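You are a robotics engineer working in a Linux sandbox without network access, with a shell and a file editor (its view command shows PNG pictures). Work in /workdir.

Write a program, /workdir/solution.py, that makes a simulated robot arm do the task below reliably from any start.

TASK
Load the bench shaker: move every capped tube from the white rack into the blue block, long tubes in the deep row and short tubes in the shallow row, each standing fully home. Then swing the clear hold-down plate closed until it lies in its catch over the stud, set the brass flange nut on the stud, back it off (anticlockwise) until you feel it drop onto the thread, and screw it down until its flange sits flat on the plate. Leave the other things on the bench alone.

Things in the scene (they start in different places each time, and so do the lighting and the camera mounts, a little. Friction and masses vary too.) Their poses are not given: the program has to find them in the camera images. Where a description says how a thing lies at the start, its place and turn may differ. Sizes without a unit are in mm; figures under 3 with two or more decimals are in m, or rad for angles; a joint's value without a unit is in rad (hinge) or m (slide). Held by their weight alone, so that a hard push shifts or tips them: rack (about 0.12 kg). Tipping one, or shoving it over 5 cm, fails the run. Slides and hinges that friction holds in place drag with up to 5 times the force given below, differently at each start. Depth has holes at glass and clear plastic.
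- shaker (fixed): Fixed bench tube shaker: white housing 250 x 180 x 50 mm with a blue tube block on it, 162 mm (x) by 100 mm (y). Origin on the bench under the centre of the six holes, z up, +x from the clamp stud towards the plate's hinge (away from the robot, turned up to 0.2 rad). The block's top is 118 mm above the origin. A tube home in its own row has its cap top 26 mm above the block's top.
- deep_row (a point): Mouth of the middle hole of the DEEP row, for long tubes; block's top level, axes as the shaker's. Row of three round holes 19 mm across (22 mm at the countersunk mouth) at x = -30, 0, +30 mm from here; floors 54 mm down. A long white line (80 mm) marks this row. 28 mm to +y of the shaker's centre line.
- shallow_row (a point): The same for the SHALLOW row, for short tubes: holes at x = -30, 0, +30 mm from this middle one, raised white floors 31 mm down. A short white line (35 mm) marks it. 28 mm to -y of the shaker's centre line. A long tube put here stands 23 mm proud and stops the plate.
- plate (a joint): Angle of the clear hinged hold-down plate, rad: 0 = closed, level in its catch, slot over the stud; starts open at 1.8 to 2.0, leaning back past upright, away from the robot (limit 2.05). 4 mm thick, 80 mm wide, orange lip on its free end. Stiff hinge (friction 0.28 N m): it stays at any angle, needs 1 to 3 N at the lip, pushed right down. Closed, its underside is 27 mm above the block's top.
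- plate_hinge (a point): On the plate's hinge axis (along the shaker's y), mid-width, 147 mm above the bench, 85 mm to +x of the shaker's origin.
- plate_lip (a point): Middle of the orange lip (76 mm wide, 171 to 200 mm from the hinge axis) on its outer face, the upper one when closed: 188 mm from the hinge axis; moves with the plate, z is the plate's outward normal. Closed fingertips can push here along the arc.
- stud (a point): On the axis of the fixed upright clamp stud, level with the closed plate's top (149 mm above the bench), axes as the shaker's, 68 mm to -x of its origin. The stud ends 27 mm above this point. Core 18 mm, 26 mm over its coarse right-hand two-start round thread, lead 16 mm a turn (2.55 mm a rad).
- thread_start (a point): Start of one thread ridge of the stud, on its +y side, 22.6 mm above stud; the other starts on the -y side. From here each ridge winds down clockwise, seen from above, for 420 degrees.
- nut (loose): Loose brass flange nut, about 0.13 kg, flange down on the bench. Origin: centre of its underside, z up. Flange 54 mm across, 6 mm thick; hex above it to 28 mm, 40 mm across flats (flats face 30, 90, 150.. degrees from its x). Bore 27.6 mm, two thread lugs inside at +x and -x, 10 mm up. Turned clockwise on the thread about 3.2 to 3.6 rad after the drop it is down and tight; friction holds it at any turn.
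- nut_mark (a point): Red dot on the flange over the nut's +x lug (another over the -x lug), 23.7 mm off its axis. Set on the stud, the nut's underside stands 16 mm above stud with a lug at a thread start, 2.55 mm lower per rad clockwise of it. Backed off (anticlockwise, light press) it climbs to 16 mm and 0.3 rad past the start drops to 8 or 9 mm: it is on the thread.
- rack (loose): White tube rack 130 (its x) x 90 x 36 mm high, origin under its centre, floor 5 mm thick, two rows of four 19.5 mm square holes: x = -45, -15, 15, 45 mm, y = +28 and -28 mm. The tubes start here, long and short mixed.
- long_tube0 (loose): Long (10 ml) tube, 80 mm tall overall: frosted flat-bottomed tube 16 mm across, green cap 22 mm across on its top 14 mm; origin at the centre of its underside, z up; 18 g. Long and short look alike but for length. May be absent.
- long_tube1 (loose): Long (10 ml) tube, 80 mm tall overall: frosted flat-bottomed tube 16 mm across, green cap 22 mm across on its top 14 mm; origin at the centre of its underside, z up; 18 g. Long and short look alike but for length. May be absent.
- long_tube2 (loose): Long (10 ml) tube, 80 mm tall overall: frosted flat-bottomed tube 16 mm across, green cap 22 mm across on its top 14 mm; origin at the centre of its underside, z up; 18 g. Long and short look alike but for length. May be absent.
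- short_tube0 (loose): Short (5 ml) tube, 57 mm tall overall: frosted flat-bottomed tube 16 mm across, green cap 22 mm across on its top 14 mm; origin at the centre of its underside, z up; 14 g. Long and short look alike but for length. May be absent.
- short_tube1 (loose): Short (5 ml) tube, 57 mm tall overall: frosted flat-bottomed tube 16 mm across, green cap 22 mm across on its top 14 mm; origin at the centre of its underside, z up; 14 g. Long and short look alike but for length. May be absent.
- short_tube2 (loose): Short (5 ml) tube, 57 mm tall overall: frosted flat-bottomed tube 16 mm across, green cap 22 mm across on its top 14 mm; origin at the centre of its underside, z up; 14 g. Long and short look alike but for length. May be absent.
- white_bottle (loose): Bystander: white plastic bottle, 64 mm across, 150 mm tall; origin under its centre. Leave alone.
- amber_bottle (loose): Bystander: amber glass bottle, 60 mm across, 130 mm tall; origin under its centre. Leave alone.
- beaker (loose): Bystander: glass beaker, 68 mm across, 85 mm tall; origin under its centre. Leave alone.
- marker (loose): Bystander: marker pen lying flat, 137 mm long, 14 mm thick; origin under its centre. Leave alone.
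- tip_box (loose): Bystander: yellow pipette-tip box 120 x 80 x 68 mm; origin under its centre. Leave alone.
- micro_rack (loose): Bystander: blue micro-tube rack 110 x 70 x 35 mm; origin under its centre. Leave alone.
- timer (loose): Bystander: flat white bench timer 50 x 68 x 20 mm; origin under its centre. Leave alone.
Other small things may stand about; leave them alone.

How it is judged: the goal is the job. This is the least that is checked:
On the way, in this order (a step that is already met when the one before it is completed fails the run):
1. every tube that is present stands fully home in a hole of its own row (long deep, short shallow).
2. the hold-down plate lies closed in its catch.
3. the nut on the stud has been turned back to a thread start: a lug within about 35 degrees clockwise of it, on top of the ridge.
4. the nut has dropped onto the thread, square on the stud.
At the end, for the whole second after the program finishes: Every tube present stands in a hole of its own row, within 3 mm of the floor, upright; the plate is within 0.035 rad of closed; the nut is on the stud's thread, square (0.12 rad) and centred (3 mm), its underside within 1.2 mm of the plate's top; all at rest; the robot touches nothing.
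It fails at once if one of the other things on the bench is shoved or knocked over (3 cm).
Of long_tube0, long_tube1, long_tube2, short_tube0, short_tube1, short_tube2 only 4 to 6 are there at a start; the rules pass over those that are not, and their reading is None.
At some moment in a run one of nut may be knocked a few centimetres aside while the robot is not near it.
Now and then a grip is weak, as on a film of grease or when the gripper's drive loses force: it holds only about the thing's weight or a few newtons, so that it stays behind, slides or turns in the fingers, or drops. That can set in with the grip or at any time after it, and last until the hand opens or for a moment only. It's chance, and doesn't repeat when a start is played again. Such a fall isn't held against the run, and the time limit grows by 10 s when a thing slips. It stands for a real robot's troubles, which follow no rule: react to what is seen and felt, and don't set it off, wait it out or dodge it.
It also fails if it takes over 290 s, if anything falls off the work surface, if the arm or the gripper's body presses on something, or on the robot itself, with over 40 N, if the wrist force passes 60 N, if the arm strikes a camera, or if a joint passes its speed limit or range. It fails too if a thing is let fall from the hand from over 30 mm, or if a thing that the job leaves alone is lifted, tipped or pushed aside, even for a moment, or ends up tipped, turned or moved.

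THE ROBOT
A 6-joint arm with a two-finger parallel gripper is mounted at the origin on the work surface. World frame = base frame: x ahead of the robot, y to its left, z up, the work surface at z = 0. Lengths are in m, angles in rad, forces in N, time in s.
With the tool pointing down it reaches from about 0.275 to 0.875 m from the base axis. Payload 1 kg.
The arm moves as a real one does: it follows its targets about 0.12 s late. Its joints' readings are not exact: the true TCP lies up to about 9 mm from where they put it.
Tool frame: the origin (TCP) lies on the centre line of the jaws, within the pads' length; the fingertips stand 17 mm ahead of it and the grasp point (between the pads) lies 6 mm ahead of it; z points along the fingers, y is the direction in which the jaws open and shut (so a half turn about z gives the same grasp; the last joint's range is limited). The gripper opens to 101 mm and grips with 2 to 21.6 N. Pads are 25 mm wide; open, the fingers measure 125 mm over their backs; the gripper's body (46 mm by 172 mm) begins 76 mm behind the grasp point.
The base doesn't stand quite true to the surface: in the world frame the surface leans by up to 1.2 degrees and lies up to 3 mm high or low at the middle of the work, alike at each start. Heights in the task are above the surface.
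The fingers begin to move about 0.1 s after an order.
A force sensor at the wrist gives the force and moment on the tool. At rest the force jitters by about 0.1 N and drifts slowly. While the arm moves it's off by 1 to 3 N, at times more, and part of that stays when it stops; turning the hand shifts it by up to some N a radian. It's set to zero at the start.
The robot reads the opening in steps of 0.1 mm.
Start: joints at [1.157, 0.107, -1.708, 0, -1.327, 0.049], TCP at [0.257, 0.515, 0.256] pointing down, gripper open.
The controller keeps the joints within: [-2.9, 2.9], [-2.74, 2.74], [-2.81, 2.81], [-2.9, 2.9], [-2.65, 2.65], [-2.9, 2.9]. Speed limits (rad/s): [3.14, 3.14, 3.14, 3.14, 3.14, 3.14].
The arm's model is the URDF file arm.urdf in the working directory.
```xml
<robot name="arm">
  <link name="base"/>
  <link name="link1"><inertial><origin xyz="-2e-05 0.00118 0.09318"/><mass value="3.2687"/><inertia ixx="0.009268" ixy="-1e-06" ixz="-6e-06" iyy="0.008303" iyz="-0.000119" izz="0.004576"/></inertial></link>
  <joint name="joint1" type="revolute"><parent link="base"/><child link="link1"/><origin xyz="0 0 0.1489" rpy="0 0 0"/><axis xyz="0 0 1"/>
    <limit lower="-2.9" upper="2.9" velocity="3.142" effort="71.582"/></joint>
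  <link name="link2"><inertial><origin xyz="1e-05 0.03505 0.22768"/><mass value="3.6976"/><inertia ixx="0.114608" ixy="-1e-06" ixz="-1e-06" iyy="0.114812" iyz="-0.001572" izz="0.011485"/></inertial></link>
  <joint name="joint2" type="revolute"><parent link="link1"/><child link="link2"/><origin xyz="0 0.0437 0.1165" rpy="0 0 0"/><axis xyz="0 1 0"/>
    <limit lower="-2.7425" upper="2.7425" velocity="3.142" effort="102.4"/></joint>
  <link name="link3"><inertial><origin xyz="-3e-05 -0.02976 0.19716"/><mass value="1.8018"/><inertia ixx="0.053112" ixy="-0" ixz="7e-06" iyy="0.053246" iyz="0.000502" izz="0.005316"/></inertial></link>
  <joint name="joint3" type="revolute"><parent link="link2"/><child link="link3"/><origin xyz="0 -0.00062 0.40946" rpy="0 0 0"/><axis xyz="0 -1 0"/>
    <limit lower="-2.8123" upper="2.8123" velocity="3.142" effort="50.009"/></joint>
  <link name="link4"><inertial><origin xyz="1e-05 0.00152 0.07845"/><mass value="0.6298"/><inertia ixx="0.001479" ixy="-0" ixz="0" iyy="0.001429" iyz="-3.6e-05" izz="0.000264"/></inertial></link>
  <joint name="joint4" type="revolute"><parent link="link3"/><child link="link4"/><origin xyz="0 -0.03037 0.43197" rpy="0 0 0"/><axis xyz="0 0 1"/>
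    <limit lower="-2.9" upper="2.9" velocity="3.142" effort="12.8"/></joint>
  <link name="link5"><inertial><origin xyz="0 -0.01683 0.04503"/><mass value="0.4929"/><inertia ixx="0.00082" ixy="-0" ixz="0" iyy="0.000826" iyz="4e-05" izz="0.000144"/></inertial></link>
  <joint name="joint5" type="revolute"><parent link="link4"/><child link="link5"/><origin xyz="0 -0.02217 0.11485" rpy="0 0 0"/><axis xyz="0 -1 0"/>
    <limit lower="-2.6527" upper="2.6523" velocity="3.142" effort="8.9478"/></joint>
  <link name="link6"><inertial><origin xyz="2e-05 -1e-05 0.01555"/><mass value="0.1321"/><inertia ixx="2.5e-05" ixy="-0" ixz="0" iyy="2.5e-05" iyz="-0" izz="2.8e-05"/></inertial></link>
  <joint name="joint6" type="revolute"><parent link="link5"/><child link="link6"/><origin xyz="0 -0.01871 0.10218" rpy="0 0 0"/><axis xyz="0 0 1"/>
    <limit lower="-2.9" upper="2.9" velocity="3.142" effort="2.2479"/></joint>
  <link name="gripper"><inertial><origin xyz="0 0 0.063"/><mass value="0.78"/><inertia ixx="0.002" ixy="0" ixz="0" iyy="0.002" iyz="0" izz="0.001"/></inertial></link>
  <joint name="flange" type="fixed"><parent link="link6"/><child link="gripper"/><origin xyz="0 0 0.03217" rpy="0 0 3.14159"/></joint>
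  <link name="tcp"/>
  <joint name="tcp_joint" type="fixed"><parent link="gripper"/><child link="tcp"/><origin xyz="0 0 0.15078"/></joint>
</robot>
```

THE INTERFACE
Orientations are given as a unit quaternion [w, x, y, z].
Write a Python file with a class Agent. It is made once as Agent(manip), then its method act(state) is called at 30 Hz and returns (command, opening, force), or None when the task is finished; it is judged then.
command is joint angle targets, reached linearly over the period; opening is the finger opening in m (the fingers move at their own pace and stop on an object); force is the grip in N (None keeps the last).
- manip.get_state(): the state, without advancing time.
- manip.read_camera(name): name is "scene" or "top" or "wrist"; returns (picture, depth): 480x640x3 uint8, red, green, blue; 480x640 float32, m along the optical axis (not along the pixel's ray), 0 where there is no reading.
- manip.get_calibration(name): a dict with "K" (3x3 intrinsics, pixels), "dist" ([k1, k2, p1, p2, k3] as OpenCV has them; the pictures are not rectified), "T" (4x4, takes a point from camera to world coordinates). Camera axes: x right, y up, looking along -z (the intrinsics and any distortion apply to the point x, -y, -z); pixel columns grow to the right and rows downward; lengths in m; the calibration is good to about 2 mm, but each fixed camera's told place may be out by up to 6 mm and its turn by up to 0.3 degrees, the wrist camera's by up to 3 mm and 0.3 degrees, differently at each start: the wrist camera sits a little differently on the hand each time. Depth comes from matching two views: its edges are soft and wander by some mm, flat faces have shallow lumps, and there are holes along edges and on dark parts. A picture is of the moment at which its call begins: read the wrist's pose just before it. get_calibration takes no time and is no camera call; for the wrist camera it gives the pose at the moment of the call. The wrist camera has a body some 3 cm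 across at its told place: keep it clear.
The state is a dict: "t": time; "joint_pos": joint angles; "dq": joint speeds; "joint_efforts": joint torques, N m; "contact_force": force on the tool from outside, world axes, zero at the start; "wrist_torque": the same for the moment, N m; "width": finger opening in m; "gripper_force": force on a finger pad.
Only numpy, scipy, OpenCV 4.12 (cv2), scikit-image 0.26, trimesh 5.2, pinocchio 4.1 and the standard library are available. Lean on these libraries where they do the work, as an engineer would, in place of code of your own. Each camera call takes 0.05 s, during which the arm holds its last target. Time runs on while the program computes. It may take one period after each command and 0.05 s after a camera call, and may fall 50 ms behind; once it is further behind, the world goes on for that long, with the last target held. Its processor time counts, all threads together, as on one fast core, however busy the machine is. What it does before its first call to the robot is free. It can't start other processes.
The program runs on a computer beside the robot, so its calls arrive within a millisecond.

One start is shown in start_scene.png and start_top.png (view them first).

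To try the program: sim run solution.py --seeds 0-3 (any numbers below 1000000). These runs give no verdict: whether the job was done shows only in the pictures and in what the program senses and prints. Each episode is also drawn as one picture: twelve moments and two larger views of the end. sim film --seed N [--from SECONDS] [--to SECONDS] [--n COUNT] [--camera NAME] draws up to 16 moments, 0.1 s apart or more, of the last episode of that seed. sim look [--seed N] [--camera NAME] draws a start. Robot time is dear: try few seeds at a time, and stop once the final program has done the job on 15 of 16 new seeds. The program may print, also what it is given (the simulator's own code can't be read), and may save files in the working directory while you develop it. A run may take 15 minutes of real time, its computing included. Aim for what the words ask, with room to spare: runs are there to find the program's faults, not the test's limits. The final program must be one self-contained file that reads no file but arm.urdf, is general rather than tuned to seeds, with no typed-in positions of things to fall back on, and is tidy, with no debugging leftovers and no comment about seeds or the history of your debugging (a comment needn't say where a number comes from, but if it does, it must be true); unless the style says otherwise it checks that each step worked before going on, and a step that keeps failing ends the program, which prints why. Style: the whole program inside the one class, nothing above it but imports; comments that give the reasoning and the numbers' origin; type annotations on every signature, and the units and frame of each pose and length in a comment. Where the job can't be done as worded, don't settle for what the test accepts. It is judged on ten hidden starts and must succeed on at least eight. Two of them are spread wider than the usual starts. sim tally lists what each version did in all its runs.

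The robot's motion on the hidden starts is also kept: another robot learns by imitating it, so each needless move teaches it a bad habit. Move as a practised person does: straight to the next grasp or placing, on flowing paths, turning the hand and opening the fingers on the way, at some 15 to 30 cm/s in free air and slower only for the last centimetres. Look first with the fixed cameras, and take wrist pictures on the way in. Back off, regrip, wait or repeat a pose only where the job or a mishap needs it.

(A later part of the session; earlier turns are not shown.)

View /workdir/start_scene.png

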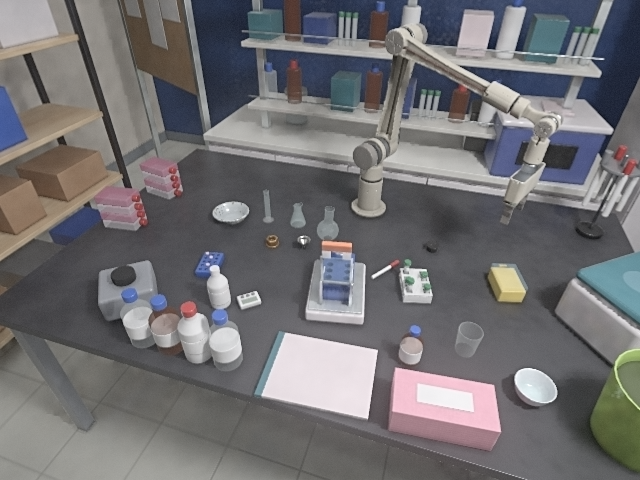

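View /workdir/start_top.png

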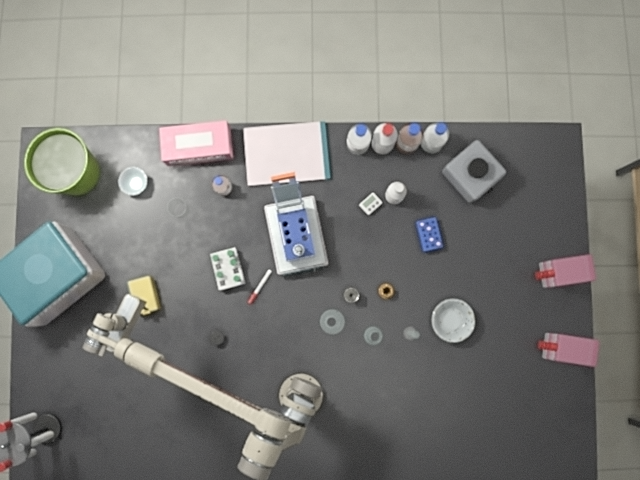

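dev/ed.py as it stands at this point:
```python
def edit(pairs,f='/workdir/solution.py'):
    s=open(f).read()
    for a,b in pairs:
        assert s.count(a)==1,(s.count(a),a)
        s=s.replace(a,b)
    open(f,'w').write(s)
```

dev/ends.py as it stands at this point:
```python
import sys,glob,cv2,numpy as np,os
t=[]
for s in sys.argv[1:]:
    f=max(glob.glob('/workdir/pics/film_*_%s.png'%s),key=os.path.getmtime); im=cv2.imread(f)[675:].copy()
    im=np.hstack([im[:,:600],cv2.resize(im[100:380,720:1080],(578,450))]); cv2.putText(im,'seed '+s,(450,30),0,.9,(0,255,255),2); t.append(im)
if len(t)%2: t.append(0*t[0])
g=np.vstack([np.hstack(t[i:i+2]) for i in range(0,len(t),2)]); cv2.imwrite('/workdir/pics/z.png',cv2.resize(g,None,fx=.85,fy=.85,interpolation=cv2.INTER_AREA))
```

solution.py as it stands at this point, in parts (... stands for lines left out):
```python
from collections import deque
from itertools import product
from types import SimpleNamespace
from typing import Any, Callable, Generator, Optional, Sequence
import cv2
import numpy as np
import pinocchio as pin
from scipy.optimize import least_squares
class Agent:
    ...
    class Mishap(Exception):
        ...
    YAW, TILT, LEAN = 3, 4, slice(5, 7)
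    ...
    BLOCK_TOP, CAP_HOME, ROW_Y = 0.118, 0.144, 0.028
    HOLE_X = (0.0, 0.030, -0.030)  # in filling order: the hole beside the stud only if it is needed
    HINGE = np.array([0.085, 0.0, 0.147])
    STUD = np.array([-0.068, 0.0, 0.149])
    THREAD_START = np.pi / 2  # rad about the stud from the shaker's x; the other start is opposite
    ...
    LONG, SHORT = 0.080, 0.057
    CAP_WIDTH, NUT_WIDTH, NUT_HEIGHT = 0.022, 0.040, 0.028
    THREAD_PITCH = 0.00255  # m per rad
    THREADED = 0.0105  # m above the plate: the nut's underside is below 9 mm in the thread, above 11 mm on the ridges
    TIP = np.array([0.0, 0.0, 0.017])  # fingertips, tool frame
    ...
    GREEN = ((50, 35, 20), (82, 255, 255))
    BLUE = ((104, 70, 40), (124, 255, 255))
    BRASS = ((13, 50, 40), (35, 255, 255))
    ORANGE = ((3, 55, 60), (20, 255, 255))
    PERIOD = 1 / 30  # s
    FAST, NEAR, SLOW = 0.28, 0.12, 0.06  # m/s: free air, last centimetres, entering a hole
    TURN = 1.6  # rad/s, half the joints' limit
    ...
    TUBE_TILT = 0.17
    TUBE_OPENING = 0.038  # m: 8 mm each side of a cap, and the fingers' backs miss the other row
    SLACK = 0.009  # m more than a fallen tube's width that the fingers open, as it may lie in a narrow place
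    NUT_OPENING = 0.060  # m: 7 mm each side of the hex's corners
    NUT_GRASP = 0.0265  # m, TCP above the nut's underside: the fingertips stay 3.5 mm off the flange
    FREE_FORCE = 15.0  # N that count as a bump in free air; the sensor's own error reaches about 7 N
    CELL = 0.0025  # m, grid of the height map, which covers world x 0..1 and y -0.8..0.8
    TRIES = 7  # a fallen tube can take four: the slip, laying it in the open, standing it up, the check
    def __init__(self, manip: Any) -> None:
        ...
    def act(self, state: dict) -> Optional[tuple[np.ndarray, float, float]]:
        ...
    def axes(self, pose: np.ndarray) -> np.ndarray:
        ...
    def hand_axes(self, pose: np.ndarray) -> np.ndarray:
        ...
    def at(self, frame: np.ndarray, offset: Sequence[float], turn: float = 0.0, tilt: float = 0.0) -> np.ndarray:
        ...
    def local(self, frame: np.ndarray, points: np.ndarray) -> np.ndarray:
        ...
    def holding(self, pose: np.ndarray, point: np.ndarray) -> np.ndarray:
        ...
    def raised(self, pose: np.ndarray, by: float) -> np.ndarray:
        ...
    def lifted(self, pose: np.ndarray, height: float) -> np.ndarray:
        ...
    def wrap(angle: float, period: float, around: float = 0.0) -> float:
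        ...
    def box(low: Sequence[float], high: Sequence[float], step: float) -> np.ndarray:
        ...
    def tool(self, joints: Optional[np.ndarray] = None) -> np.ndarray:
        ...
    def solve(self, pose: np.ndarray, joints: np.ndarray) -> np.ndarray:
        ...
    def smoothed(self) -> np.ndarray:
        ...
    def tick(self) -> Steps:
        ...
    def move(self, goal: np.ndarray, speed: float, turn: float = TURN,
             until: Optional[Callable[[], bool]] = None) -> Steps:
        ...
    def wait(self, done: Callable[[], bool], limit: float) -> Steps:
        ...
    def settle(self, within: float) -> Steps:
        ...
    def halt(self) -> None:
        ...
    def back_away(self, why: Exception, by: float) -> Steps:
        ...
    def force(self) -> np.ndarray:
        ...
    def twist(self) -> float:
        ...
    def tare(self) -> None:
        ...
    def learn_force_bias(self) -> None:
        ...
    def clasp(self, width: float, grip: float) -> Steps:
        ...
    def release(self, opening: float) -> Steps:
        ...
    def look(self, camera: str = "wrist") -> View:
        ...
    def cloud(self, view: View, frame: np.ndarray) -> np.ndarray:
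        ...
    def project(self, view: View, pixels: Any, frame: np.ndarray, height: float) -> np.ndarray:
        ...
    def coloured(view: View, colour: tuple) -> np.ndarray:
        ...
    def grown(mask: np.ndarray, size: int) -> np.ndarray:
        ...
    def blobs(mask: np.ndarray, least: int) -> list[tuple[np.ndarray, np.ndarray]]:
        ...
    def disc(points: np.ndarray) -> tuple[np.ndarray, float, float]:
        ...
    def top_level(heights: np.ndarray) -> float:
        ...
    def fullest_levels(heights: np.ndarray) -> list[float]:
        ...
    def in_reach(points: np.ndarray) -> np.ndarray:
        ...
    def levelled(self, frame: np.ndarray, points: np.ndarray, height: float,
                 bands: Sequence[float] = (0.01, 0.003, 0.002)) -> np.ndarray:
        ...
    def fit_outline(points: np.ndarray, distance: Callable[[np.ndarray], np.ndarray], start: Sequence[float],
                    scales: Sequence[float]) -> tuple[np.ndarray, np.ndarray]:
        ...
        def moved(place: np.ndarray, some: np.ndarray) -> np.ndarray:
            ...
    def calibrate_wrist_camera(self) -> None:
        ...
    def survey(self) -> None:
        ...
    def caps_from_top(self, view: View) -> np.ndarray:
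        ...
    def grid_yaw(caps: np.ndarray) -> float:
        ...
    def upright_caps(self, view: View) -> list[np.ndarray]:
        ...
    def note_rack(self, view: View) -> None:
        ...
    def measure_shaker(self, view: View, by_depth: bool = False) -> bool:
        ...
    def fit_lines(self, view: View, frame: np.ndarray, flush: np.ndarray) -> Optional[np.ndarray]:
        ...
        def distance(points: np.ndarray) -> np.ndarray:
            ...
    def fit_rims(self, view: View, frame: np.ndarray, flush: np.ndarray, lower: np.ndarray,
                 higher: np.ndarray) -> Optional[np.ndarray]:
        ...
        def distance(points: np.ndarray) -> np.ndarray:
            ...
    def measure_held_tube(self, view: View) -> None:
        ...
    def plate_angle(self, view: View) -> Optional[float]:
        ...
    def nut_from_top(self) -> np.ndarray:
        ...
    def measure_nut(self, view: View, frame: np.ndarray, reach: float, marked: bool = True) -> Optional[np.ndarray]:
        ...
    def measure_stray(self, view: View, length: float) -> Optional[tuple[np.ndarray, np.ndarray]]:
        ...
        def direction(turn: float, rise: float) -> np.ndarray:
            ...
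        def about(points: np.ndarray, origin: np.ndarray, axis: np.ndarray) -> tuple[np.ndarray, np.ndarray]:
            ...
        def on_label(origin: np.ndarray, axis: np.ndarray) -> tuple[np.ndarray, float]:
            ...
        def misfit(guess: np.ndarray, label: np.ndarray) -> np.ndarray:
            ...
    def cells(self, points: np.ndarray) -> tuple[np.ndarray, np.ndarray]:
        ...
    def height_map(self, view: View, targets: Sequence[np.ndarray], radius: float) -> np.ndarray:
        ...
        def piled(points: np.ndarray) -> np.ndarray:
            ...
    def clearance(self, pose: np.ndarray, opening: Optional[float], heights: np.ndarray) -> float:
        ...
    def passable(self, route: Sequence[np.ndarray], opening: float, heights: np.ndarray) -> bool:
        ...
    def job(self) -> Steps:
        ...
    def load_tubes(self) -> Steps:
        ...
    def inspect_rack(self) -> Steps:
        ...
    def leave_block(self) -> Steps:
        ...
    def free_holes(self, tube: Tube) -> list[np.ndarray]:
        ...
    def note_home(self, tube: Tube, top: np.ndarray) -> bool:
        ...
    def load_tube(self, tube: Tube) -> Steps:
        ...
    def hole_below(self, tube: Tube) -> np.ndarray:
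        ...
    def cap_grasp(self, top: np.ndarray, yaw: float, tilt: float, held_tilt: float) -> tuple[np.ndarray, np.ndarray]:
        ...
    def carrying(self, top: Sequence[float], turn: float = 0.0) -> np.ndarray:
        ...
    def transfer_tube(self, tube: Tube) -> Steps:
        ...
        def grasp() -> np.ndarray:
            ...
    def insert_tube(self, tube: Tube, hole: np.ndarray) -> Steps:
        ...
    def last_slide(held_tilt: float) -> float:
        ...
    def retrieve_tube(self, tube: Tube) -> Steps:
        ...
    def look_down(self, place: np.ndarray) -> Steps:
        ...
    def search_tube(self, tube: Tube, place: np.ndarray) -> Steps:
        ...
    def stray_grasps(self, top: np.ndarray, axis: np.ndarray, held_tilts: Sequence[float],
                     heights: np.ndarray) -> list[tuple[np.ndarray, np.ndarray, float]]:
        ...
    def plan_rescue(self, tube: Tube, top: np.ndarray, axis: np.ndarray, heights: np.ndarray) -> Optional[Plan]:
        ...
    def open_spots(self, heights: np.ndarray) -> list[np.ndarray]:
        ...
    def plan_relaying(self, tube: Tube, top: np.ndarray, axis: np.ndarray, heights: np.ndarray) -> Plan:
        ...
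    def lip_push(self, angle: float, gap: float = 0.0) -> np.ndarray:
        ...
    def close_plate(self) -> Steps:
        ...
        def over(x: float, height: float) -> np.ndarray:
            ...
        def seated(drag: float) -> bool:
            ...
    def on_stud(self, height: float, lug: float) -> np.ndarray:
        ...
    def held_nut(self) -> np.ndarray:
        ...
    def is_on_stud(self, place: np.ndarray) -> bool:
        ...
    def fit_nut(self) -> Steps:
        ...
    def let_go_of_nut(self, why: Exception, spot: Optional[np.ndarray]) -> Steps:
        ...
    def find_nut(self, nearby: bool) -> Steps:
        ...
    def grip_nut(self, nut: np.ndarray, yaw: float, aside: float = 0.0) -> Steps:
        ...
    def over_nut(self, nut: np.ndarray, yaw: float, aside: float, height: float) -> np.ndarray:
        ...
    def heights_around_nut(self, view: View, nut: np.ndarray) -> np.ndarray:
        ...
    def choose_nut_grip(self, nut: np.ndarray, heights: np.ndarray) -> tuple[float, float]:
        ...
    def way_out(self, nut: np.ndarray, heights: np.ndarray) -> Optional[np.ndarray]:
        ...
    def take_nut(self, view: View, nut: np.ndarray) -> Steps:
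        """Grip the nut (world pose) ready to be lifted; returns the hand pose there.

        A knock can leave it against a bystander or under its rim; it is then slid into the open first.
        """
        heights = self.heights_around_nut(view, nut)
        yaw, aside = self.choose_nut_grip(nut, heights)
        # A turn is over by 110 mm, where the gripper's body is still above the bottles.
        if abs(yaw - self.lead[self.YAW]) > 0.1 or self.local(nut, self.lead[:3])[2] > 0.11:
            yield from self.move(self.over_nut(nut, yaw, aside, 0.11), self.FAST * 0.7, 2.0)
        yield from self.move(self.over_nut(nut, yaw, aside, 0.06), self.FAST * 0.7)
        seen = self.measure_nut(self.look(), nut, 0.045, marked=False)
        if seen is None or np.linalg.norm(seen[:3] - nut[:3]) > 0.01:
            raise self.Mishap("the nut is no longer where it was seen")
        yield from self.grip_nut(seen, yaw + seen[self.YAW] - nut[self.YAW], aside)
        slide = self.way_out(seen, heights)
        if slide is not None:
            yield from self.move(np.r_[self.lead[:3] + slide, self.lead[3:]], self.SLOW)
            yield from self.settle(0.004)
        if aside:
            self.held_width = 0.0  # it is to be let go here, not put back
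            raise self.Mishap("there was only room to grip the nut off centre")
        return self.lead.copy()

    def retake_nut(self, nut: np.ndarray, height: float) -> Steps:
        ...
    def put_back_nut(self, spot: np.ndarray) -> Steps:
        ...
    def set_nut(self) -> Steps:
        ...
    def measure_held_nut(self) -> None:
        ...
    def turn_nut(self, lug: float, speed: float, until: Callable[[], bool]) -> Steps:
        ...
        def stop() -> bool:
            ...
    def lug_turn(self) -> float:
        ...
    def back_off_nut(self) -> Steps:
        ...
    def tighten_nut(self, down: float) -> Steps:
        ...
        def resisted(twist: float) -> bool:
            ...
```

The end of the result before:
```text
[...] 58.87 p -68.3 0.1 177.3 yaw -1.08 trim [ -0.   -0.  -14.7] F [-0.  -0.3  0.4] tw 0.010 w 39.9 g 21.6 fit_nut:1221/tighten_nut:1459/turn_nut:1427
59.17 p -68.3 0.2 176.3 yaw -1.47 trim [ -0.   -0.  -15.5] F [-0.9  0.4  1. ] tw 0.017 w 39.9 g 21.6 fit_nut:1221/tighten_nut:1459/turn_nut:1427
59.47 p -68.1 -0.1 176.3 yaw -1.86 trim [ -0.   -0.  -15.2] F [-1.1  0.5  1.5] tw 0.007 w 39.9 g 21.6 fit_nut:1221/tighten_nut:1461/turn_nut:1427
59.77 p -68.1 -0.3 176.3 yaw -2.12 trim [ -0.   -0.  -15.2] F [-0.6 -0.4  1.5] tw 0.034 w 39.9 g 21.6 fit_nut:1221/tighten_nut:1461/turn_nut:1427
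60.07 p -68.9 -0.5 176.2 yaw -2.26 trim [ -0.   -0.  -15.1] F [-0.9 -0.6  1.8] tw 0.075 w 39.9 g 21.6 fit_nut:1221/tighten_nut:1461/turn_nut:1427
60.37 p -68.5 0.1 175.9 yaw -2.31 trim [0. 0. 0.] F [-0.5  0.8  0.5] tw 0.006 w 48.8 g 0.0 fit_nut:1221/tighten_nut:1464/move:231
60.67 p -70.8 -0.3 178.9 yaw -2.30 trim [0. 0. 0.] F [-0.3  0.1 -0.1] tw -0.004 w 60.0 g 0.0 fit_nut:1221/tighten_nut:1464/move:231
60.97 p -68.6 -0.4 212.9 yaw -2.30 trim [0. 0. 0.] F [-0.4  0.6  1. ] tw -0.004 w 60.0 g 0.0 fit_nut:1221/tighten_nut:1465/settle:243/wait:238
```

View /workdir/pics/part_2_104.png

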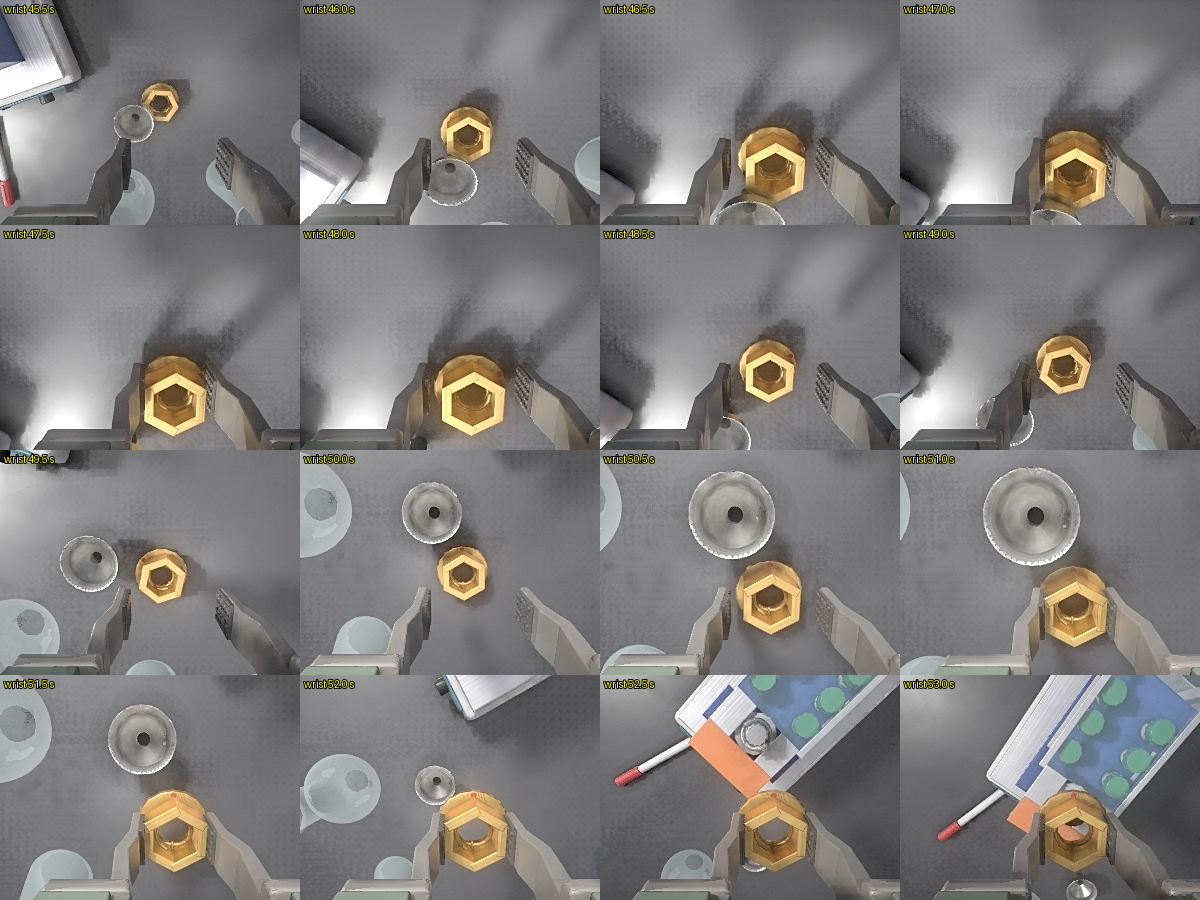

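```bash
cd /workdir/dev; cat > e15.py <<'E'
from ed import edit
edit([('''        # A turn is over by 110 mm, where the gripper's body is still above the bottles.
        if abs(yaw - self.lead[self.YAW]) > 0.1 or self.local(nut, self.lead[:3])[2] > 0.11:
            yield from self.move(self.over_nut(nut, yaw, aside, 0.11), self.FAST * 0.7, 2.0)
''','''        # The hand turns on its way down to 110 mm; beside something tall it turns first, above the 150 mm bottle.
        turned = self.over_nut(nut, yaw, aside, min(0.11, self.local(nut, self.lead[:3])[2]))
        if any(self.clearance(pose, self.NUT_OPENING, heights) < 0.01 for pose in np.linspace(self.lead, turned, 10)):
            yield from self.move(self.lifted(self.lead, 0.21), self.FAST)
            yield from self.move(self.lifted(turned, 0.21), self.FAST, 2.0)
        yield from self.move(turned, self.FAST * 0.7, 2.0)
''')])
E
python3 e15.py; cd ..; awk 'length>120{print NR": "$0}' solution.py; sim run solution.py --seeds 200-205 | grep -v drawn; sim tally | tail -1; python3 dev/ends.py 200 201 202 203 204 205
```

View /workdir/pics/z.png

```text
seed 200: ran (46.35 s)
  peaks (forces smoothed over 0.04 s; joint_speed as a share of its limit): {'wrist_N': 9.38, 'joint_speed': 0.51}
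  printed:
    At 14.4 s the thing slipped out of the fingers; trying again.
    Done at 45.0 s: 4 tubes home, plate closed, nut down.
seed 201: ran (53.62 s)
  peaks (forces smoothed over 0.04 s; joint_speed as a share of its limit): {'wrist_N': 9.63, 'joint_speed': 0.42}
  printed:
    Done at 52.3 s: 6 tubes home, plate closed, nut down.
seed 202: ran (50.47 s)
  peaks (forces smoothed over 0.04 s; joint_speed as a share of its limit): {'wrist_N': 7.77, 'joint_speed': 0.42}
  printed:
    Done at 49.1 s: 5 tubes home, plate closed, nut down.
seed 203: ran (57.65 s)
  peaks (forces smoothed over 0.04 s; joint_speed as a share of its limit): {'wrist_N': 11.13, 'joint_speed': 0.41}
  printed:
    At 43.5 s the thing slipped out of the fingers; trying again.
    Done at 56.3 s: 6 tubes home, plate closed, nut down.
seed 204: ran (51.07 s)
  peaks (forces smoothed over 0.04 s; joint_speed as a share of its limit): {'wrist_N': 8.94, 'joint_speed': 0.47}
  printed:
    Done at 49.7 s: 5 tubes home, plate closed, nut down.
seed 205: ran (59.15 s)
  peaks (forces smoothed over 0.04 s; joint_speed as a share of its limit): {'wrist_N': 8.82, 'joint_speed': 0.42}
  printed:
    Done at 57.8 s: 6 tubes home, plate closed, nut down.
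6 run
version 14, solution.py as it stands: 6 runs, on seeds 200-205; peak wrist force 11 N, highest fall 0 mm, largest shift of a thing to be left alone 2 mm
```

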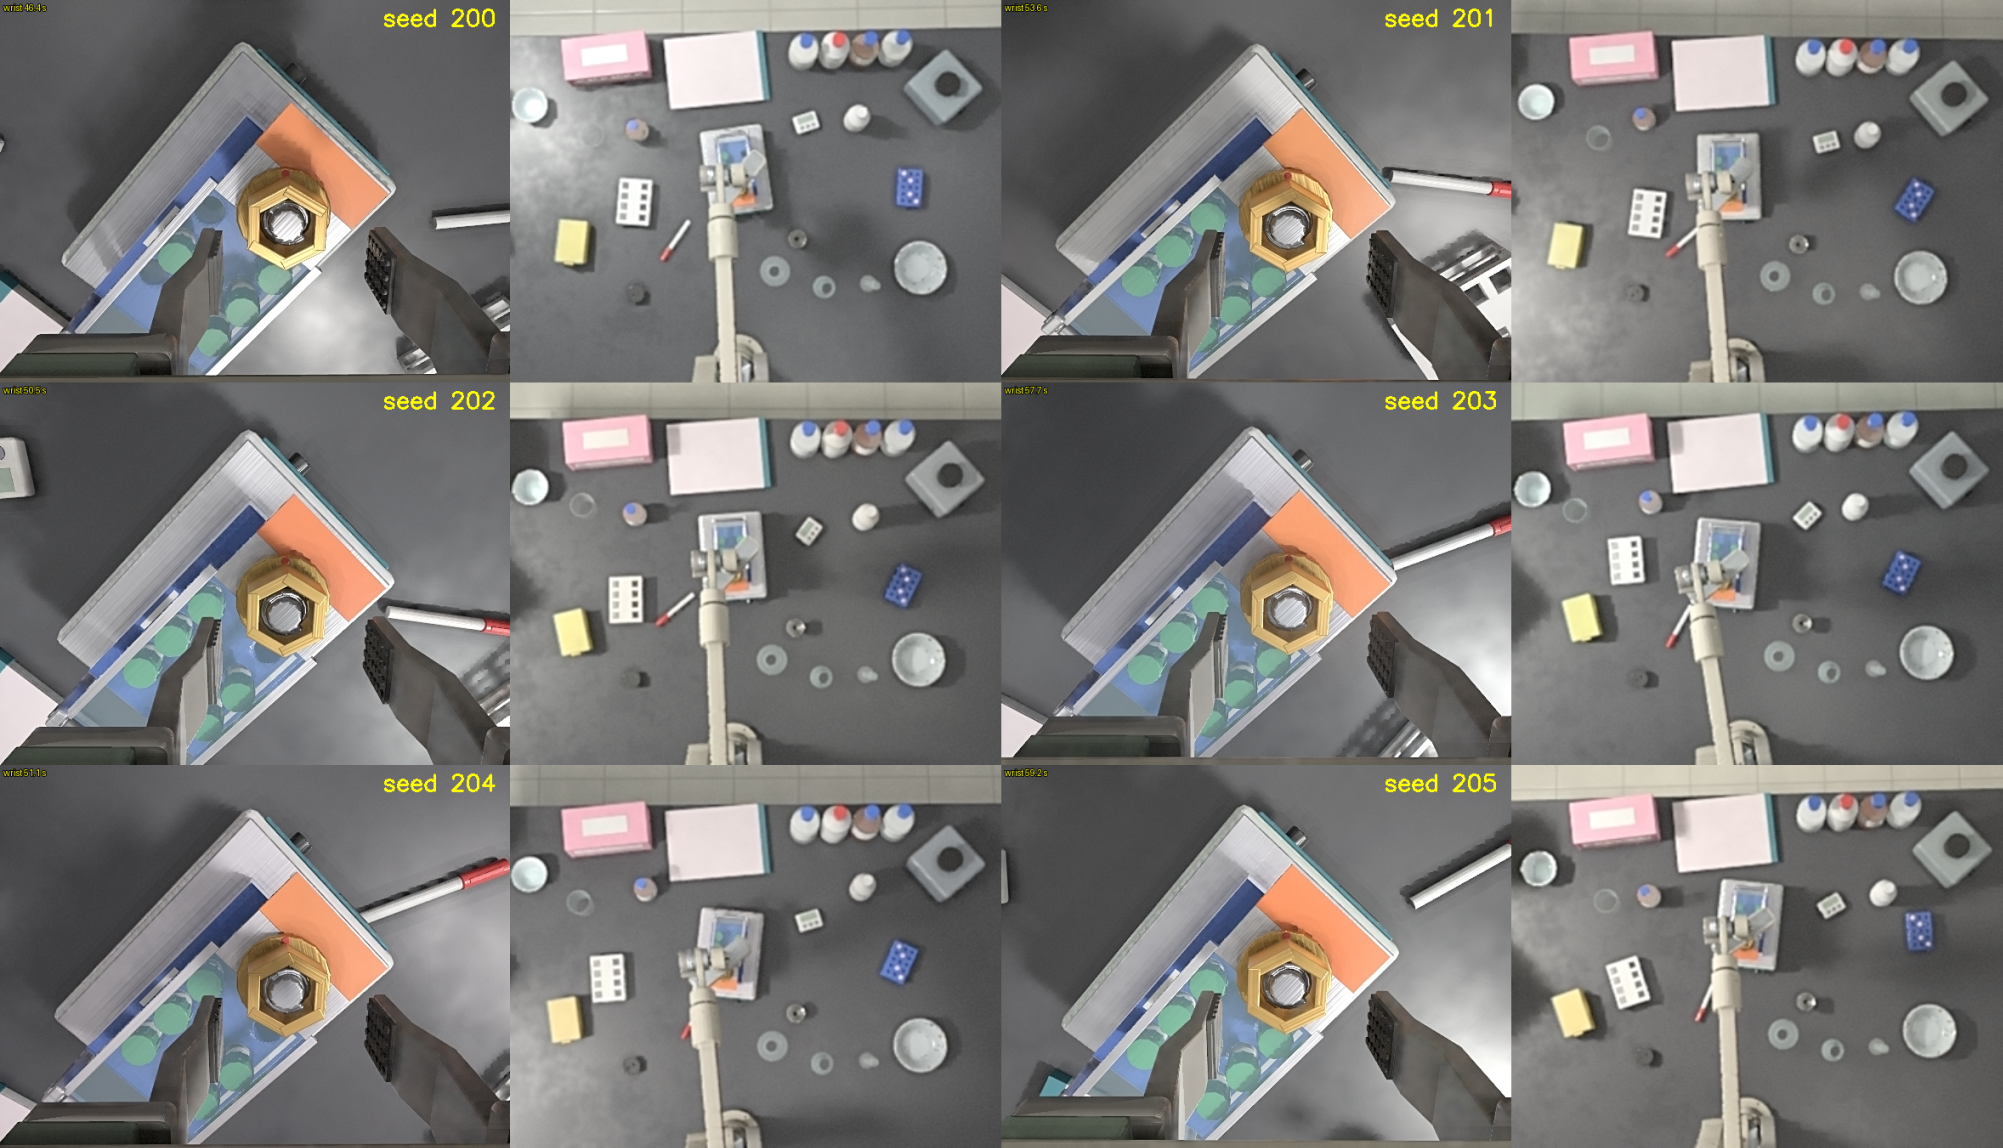

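```bash
cd /workdir; python3 - <<'E'
import ast,re
s=open('solution.py').read(); t=ast.parse(s)
print([type(n).__name__ for n in t.body])
for n in ast.walk(t):
    if isinstance(n,ast.FunctionDef):
        if n.returns is None or any(a.annotation is None and a.arg!='self' for a in n.args.args): print('annot',n.name)
        if len(re.findall(r'\b'+n.name+r'\b',s))<2: print('unused',n.name)
for c in re.findall(r'^    ([A-Z_, ]+) =',s,re.M):
    for k in c.split(', '):
        if len(re.findall(r'\b'+k+r'\b',s))<2: print('unused',k)
print(re.findall(r'(?i).*(?:seed|debug|todo|pickle|open\().*',s))
E
sim run solution.py --seeds 206-210 | grep -v drawn; sim tally | tail -1; python3 dev/ends.py 206 207 208 209 210
```

View /workdir/pics/z.png

```text
['ImportFrom', 'ImportFrom', 'ImportFrom', 'ImportFrom', 'Import', 'Import', 'Import', 'ImportFrom', 'ClassDef']
unused __init__
unused act
[]
seed 206: ran (44.62 s)
  peaks (forces smoothed over 0.04 s; joint_speed as a share of its limit): {'wrist_N': 8.02, 'joint_speed': 0.42}
  printed:
    Done at 43.3 s: 4 tubes home, plate closed, nut down.
seed 207: ran (54.12 s)
  peaks (forces smoothed over 0.04 s; joint_speed as a share of its limit): {'wrist_N': 6.54, 'joint_speed': 0.42}
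  printed:
    At 28.5 s the thing slipped out of the fingers; trying again.
    Done at 52.8 s: 6 tubes home, plate closed, nut down.
seed 208: ran (42.22 s)
  peaks (forces smoothed over 0.04 s; joint_speed as a share of its limit): {'wrist_N': 10.78, 'joint_speed': 0.42}
  printed:
    Done at 40.9 s: 4 tubes home, plate closed, nut down.
seed 209: ran (44.88 s)
  peaks (forces smoothed over 0.04 s; joint_speed as a share of its limit): {'wrist_N': 9.62, 'joint_speed': 0.63}
  printed:
    Done at 43.5 s: 4 tubes home, plate closed, nut down.
seed 210: ran (58.05 s)
  peaks (forces smoothed over 0.04 s; joint_speed as a share of its limit): {'wrist_N': 7.15, 'joint_speed': 0.62}
  printed:
    Done at 56.7 s: 6 tubes home, plate closed, nut down.
5 run
version 14, solution.py as it stands: 11 runs, on seeds 200-210; peak wrist force 11 N, highest fall 0 mm, largest shift of a thing to be left alone 2 mm
```

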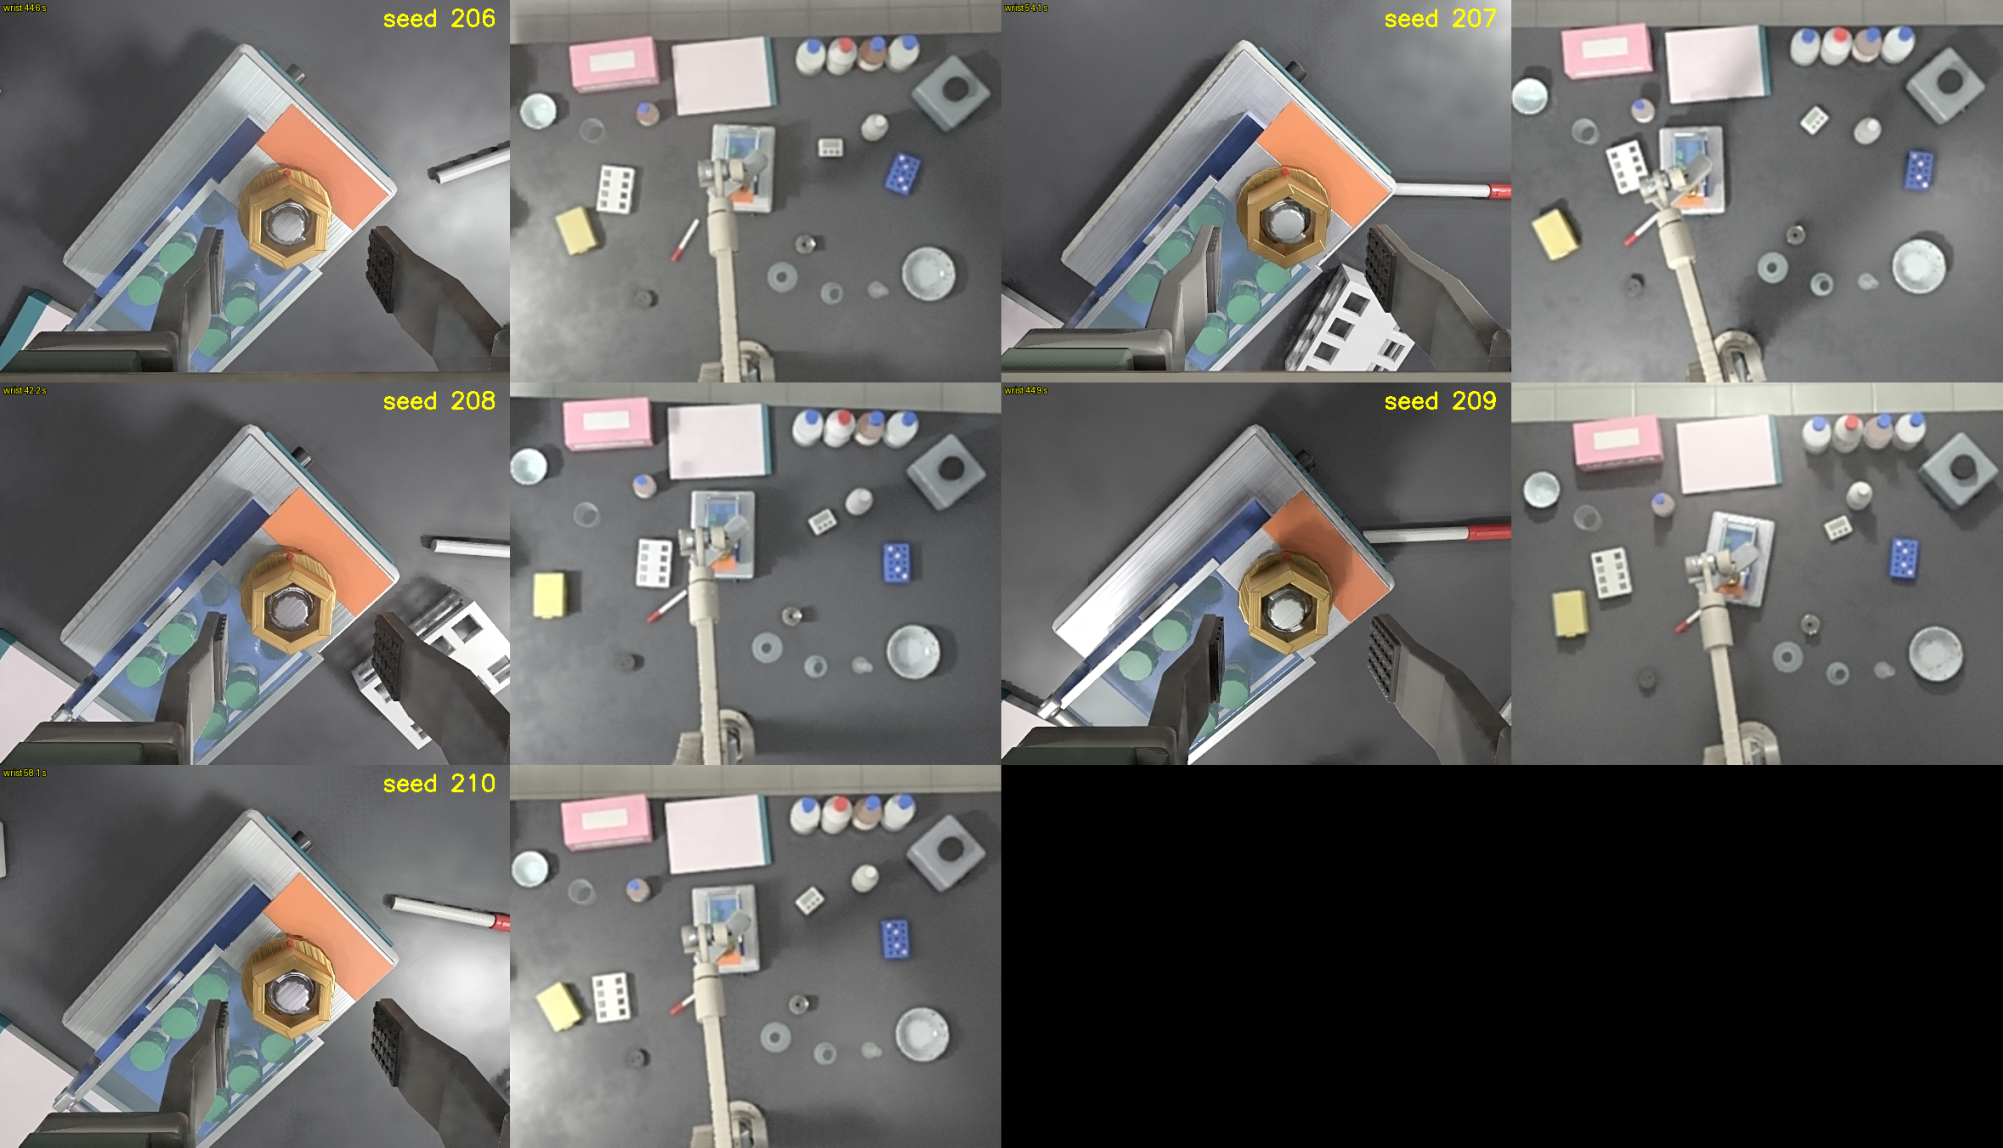

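```bash
cd /workdir; sim run solution.py --seeds 211-215 | grep -v drawn; sim tally | tail -1; python3 dev/ends.py 211 212 213 214 215
```

View /workdir/pics/z.png

```text
seed 211: ran (51.47 s)
  peaks (forces smoothed over 0.04 s; joint_speed as a share of its limit): {'wrist_N': 4.55, 'joint_speed': 0.63}
  printed:
    Done at 50.1 s: 5 tubes home, plate closed, nut down.
seed 212: ran (58.58 s)
  peaks (forces smoothed over 0.04 s; joint_speed as a share of its limit): {'wrist_N': 9.41, 'joint_speed': 0.63}
  printed:
    Done at 57.2 s: 6 tubes home, plate closed, nut down.
seed 213: ran (51.65 s)
  peaks (forces smoothed over 0.04 s; joint_speed as a share of its limit): {'wrist_N': 9.47, 'joint_speed': 0.42}
  printed:
    Done at 50.3 s: 6 tubes home, plate closed, nut down.
seed 214: ran (60.65 s)
  peaks (forces smoothed over 0.04 s; joint_speed as a share of its limit): {'wrist_N': 8.32, 'joint_speed': 0.64}
  printed:
    At 45.4 s there was only room to grip the nut off centre; trying again.
    Done at 59.3 s: 6 tubes home, plate closed, nut down.
seed 215: ran (49.02 s)
  peaks (forces smoothed over 0.04 s; joint_speed as a share of its limit): {'wrist_N': 8.86, 'joint_speed': 0.61}
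  printed:
    Done at 47.7 s: 4 tubes home, plate closed, nut down.
5 run
version 14, solution.py as it stands: 16 runs, on seeds 200-215; peak wrist force 11 N, highest fall 0 mm, largest shift of a thing to be left alone 2 mm
```

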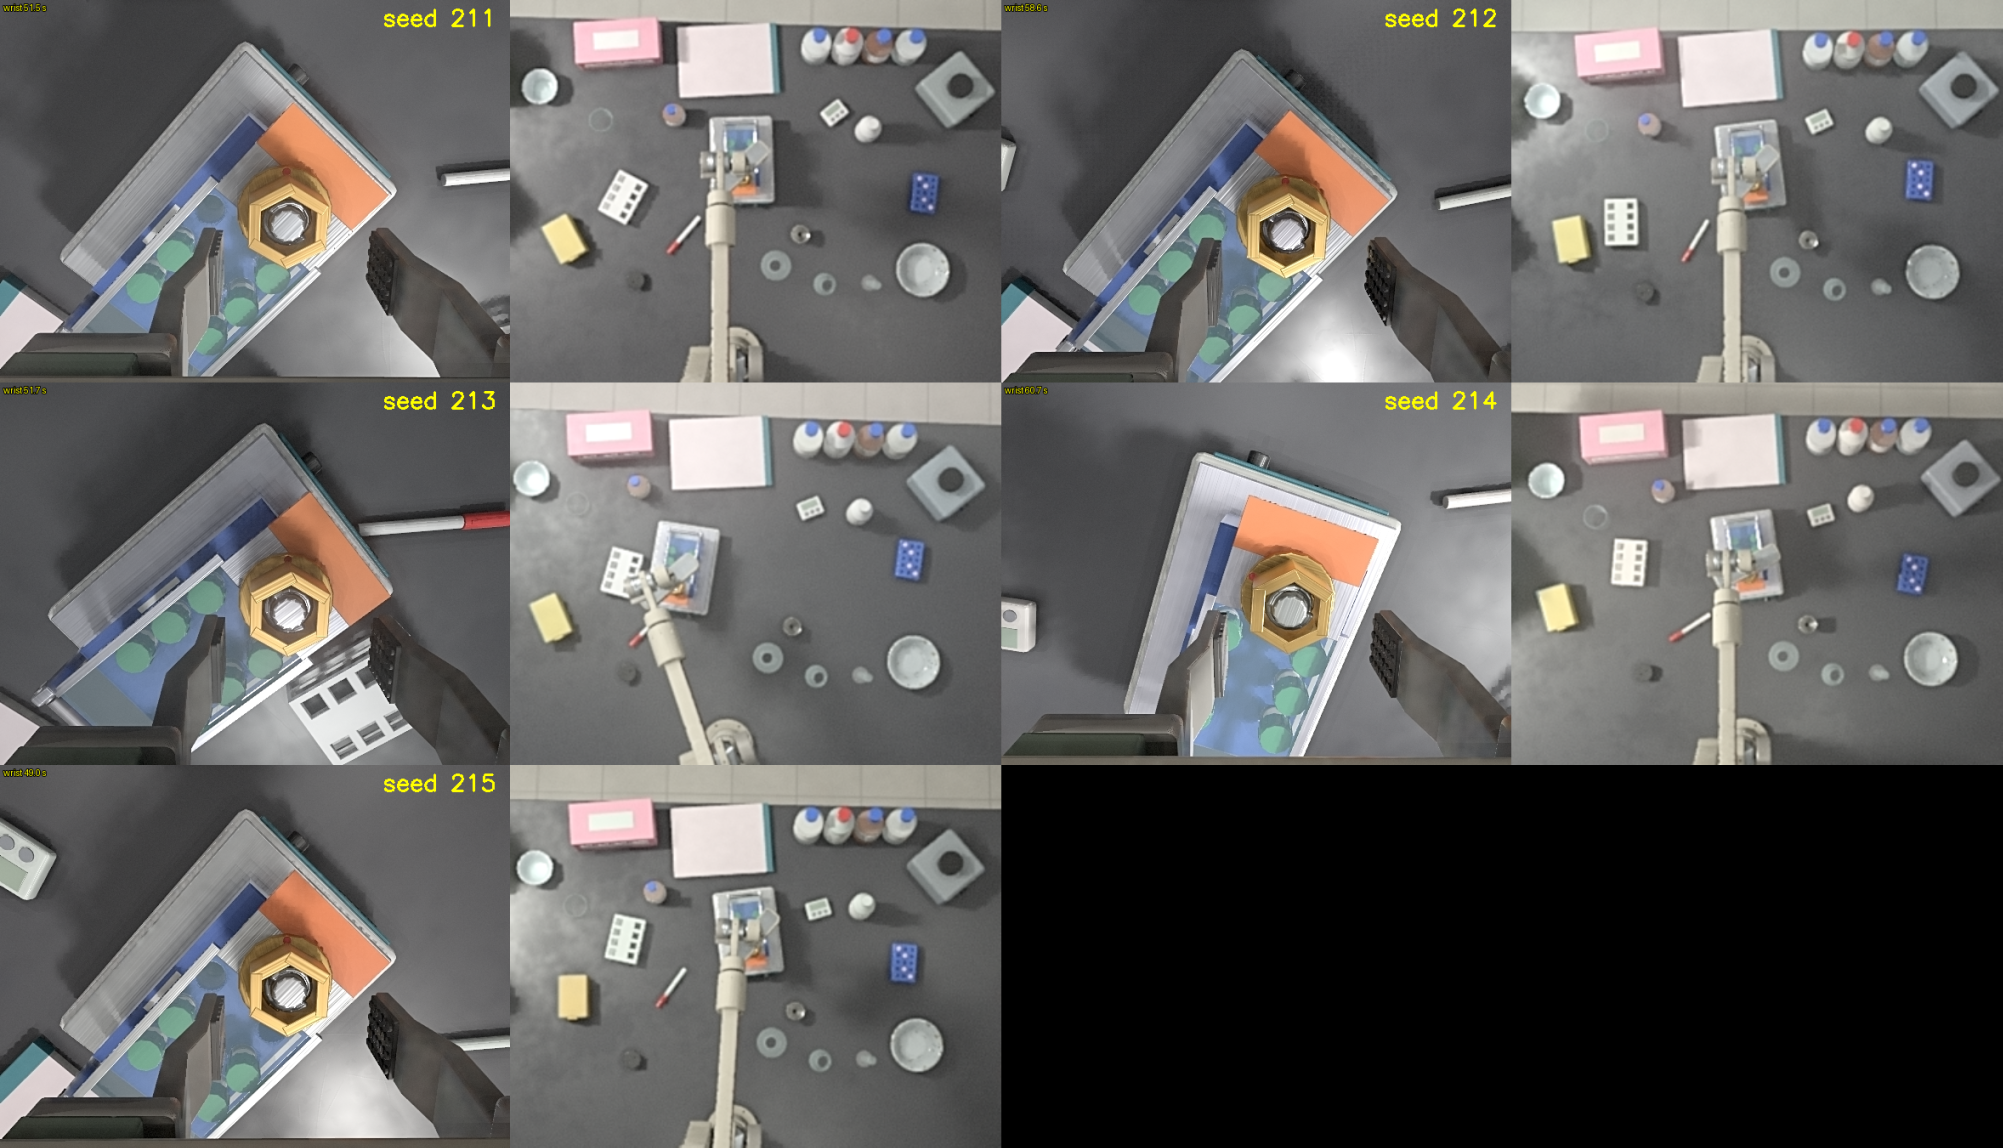

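```bash
cd /workdir; sim film --seed 214 --from 0 --to 48 --n 8 --camera top; sim film --seed 214 --from 42.5 --to 50 --n 12 --camera wrist
```

```text
picture: /workdir/pics/part_3_214.png
picture: /workdir/pics/part_4_214.png
```

View /workdir/pics/part_3_214.png

View /workdir/pics/part_4_214.png

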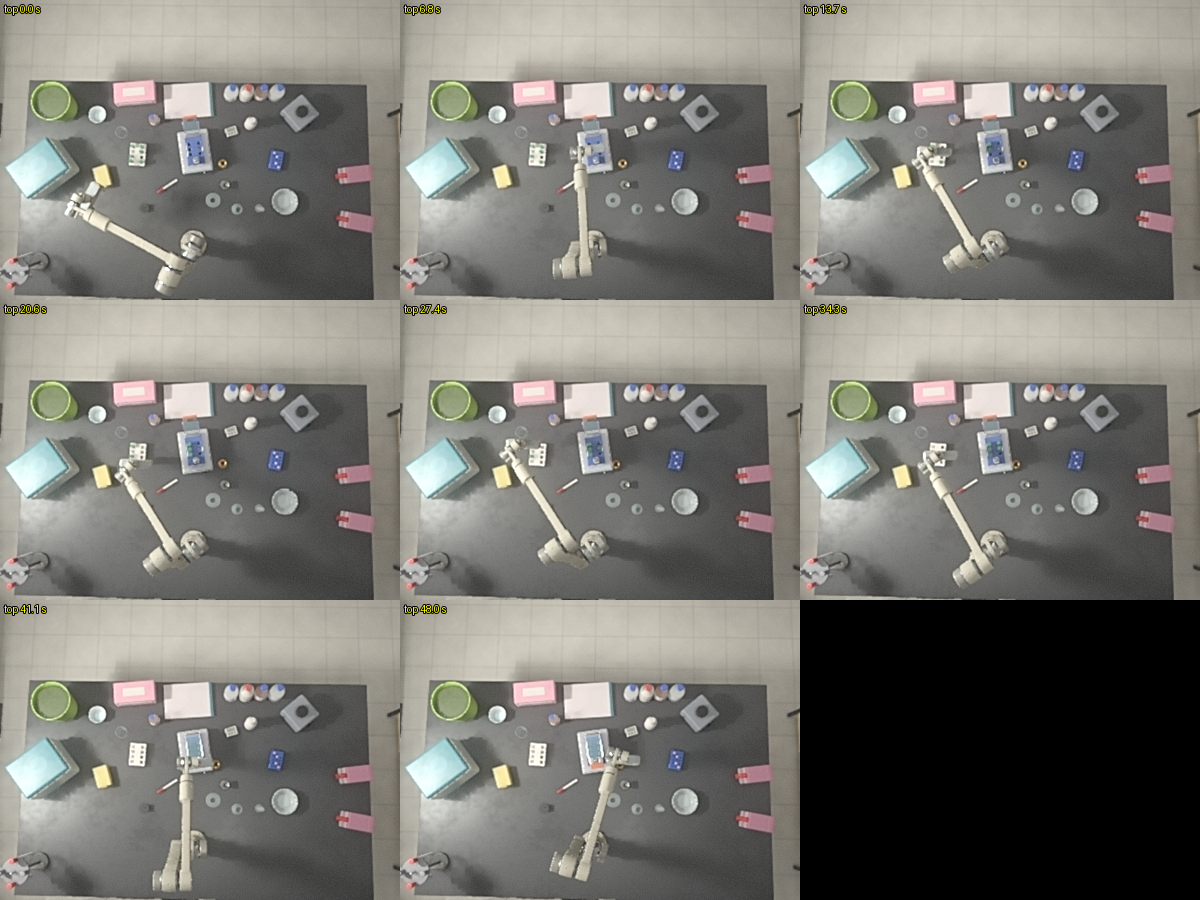

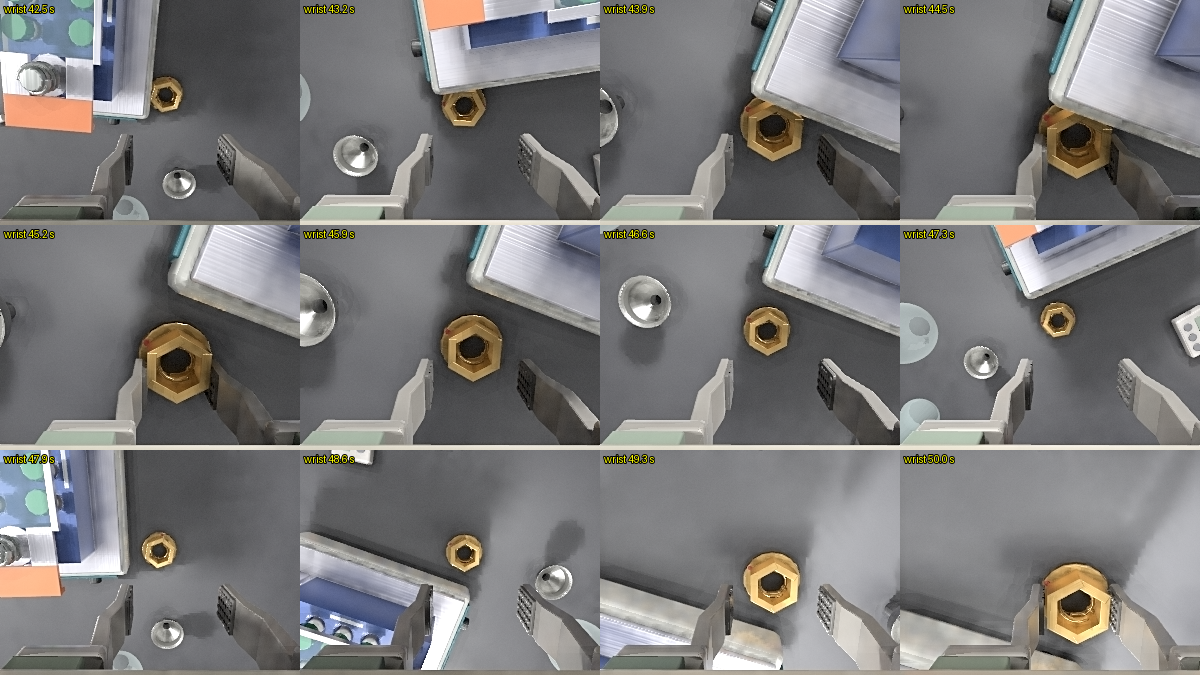

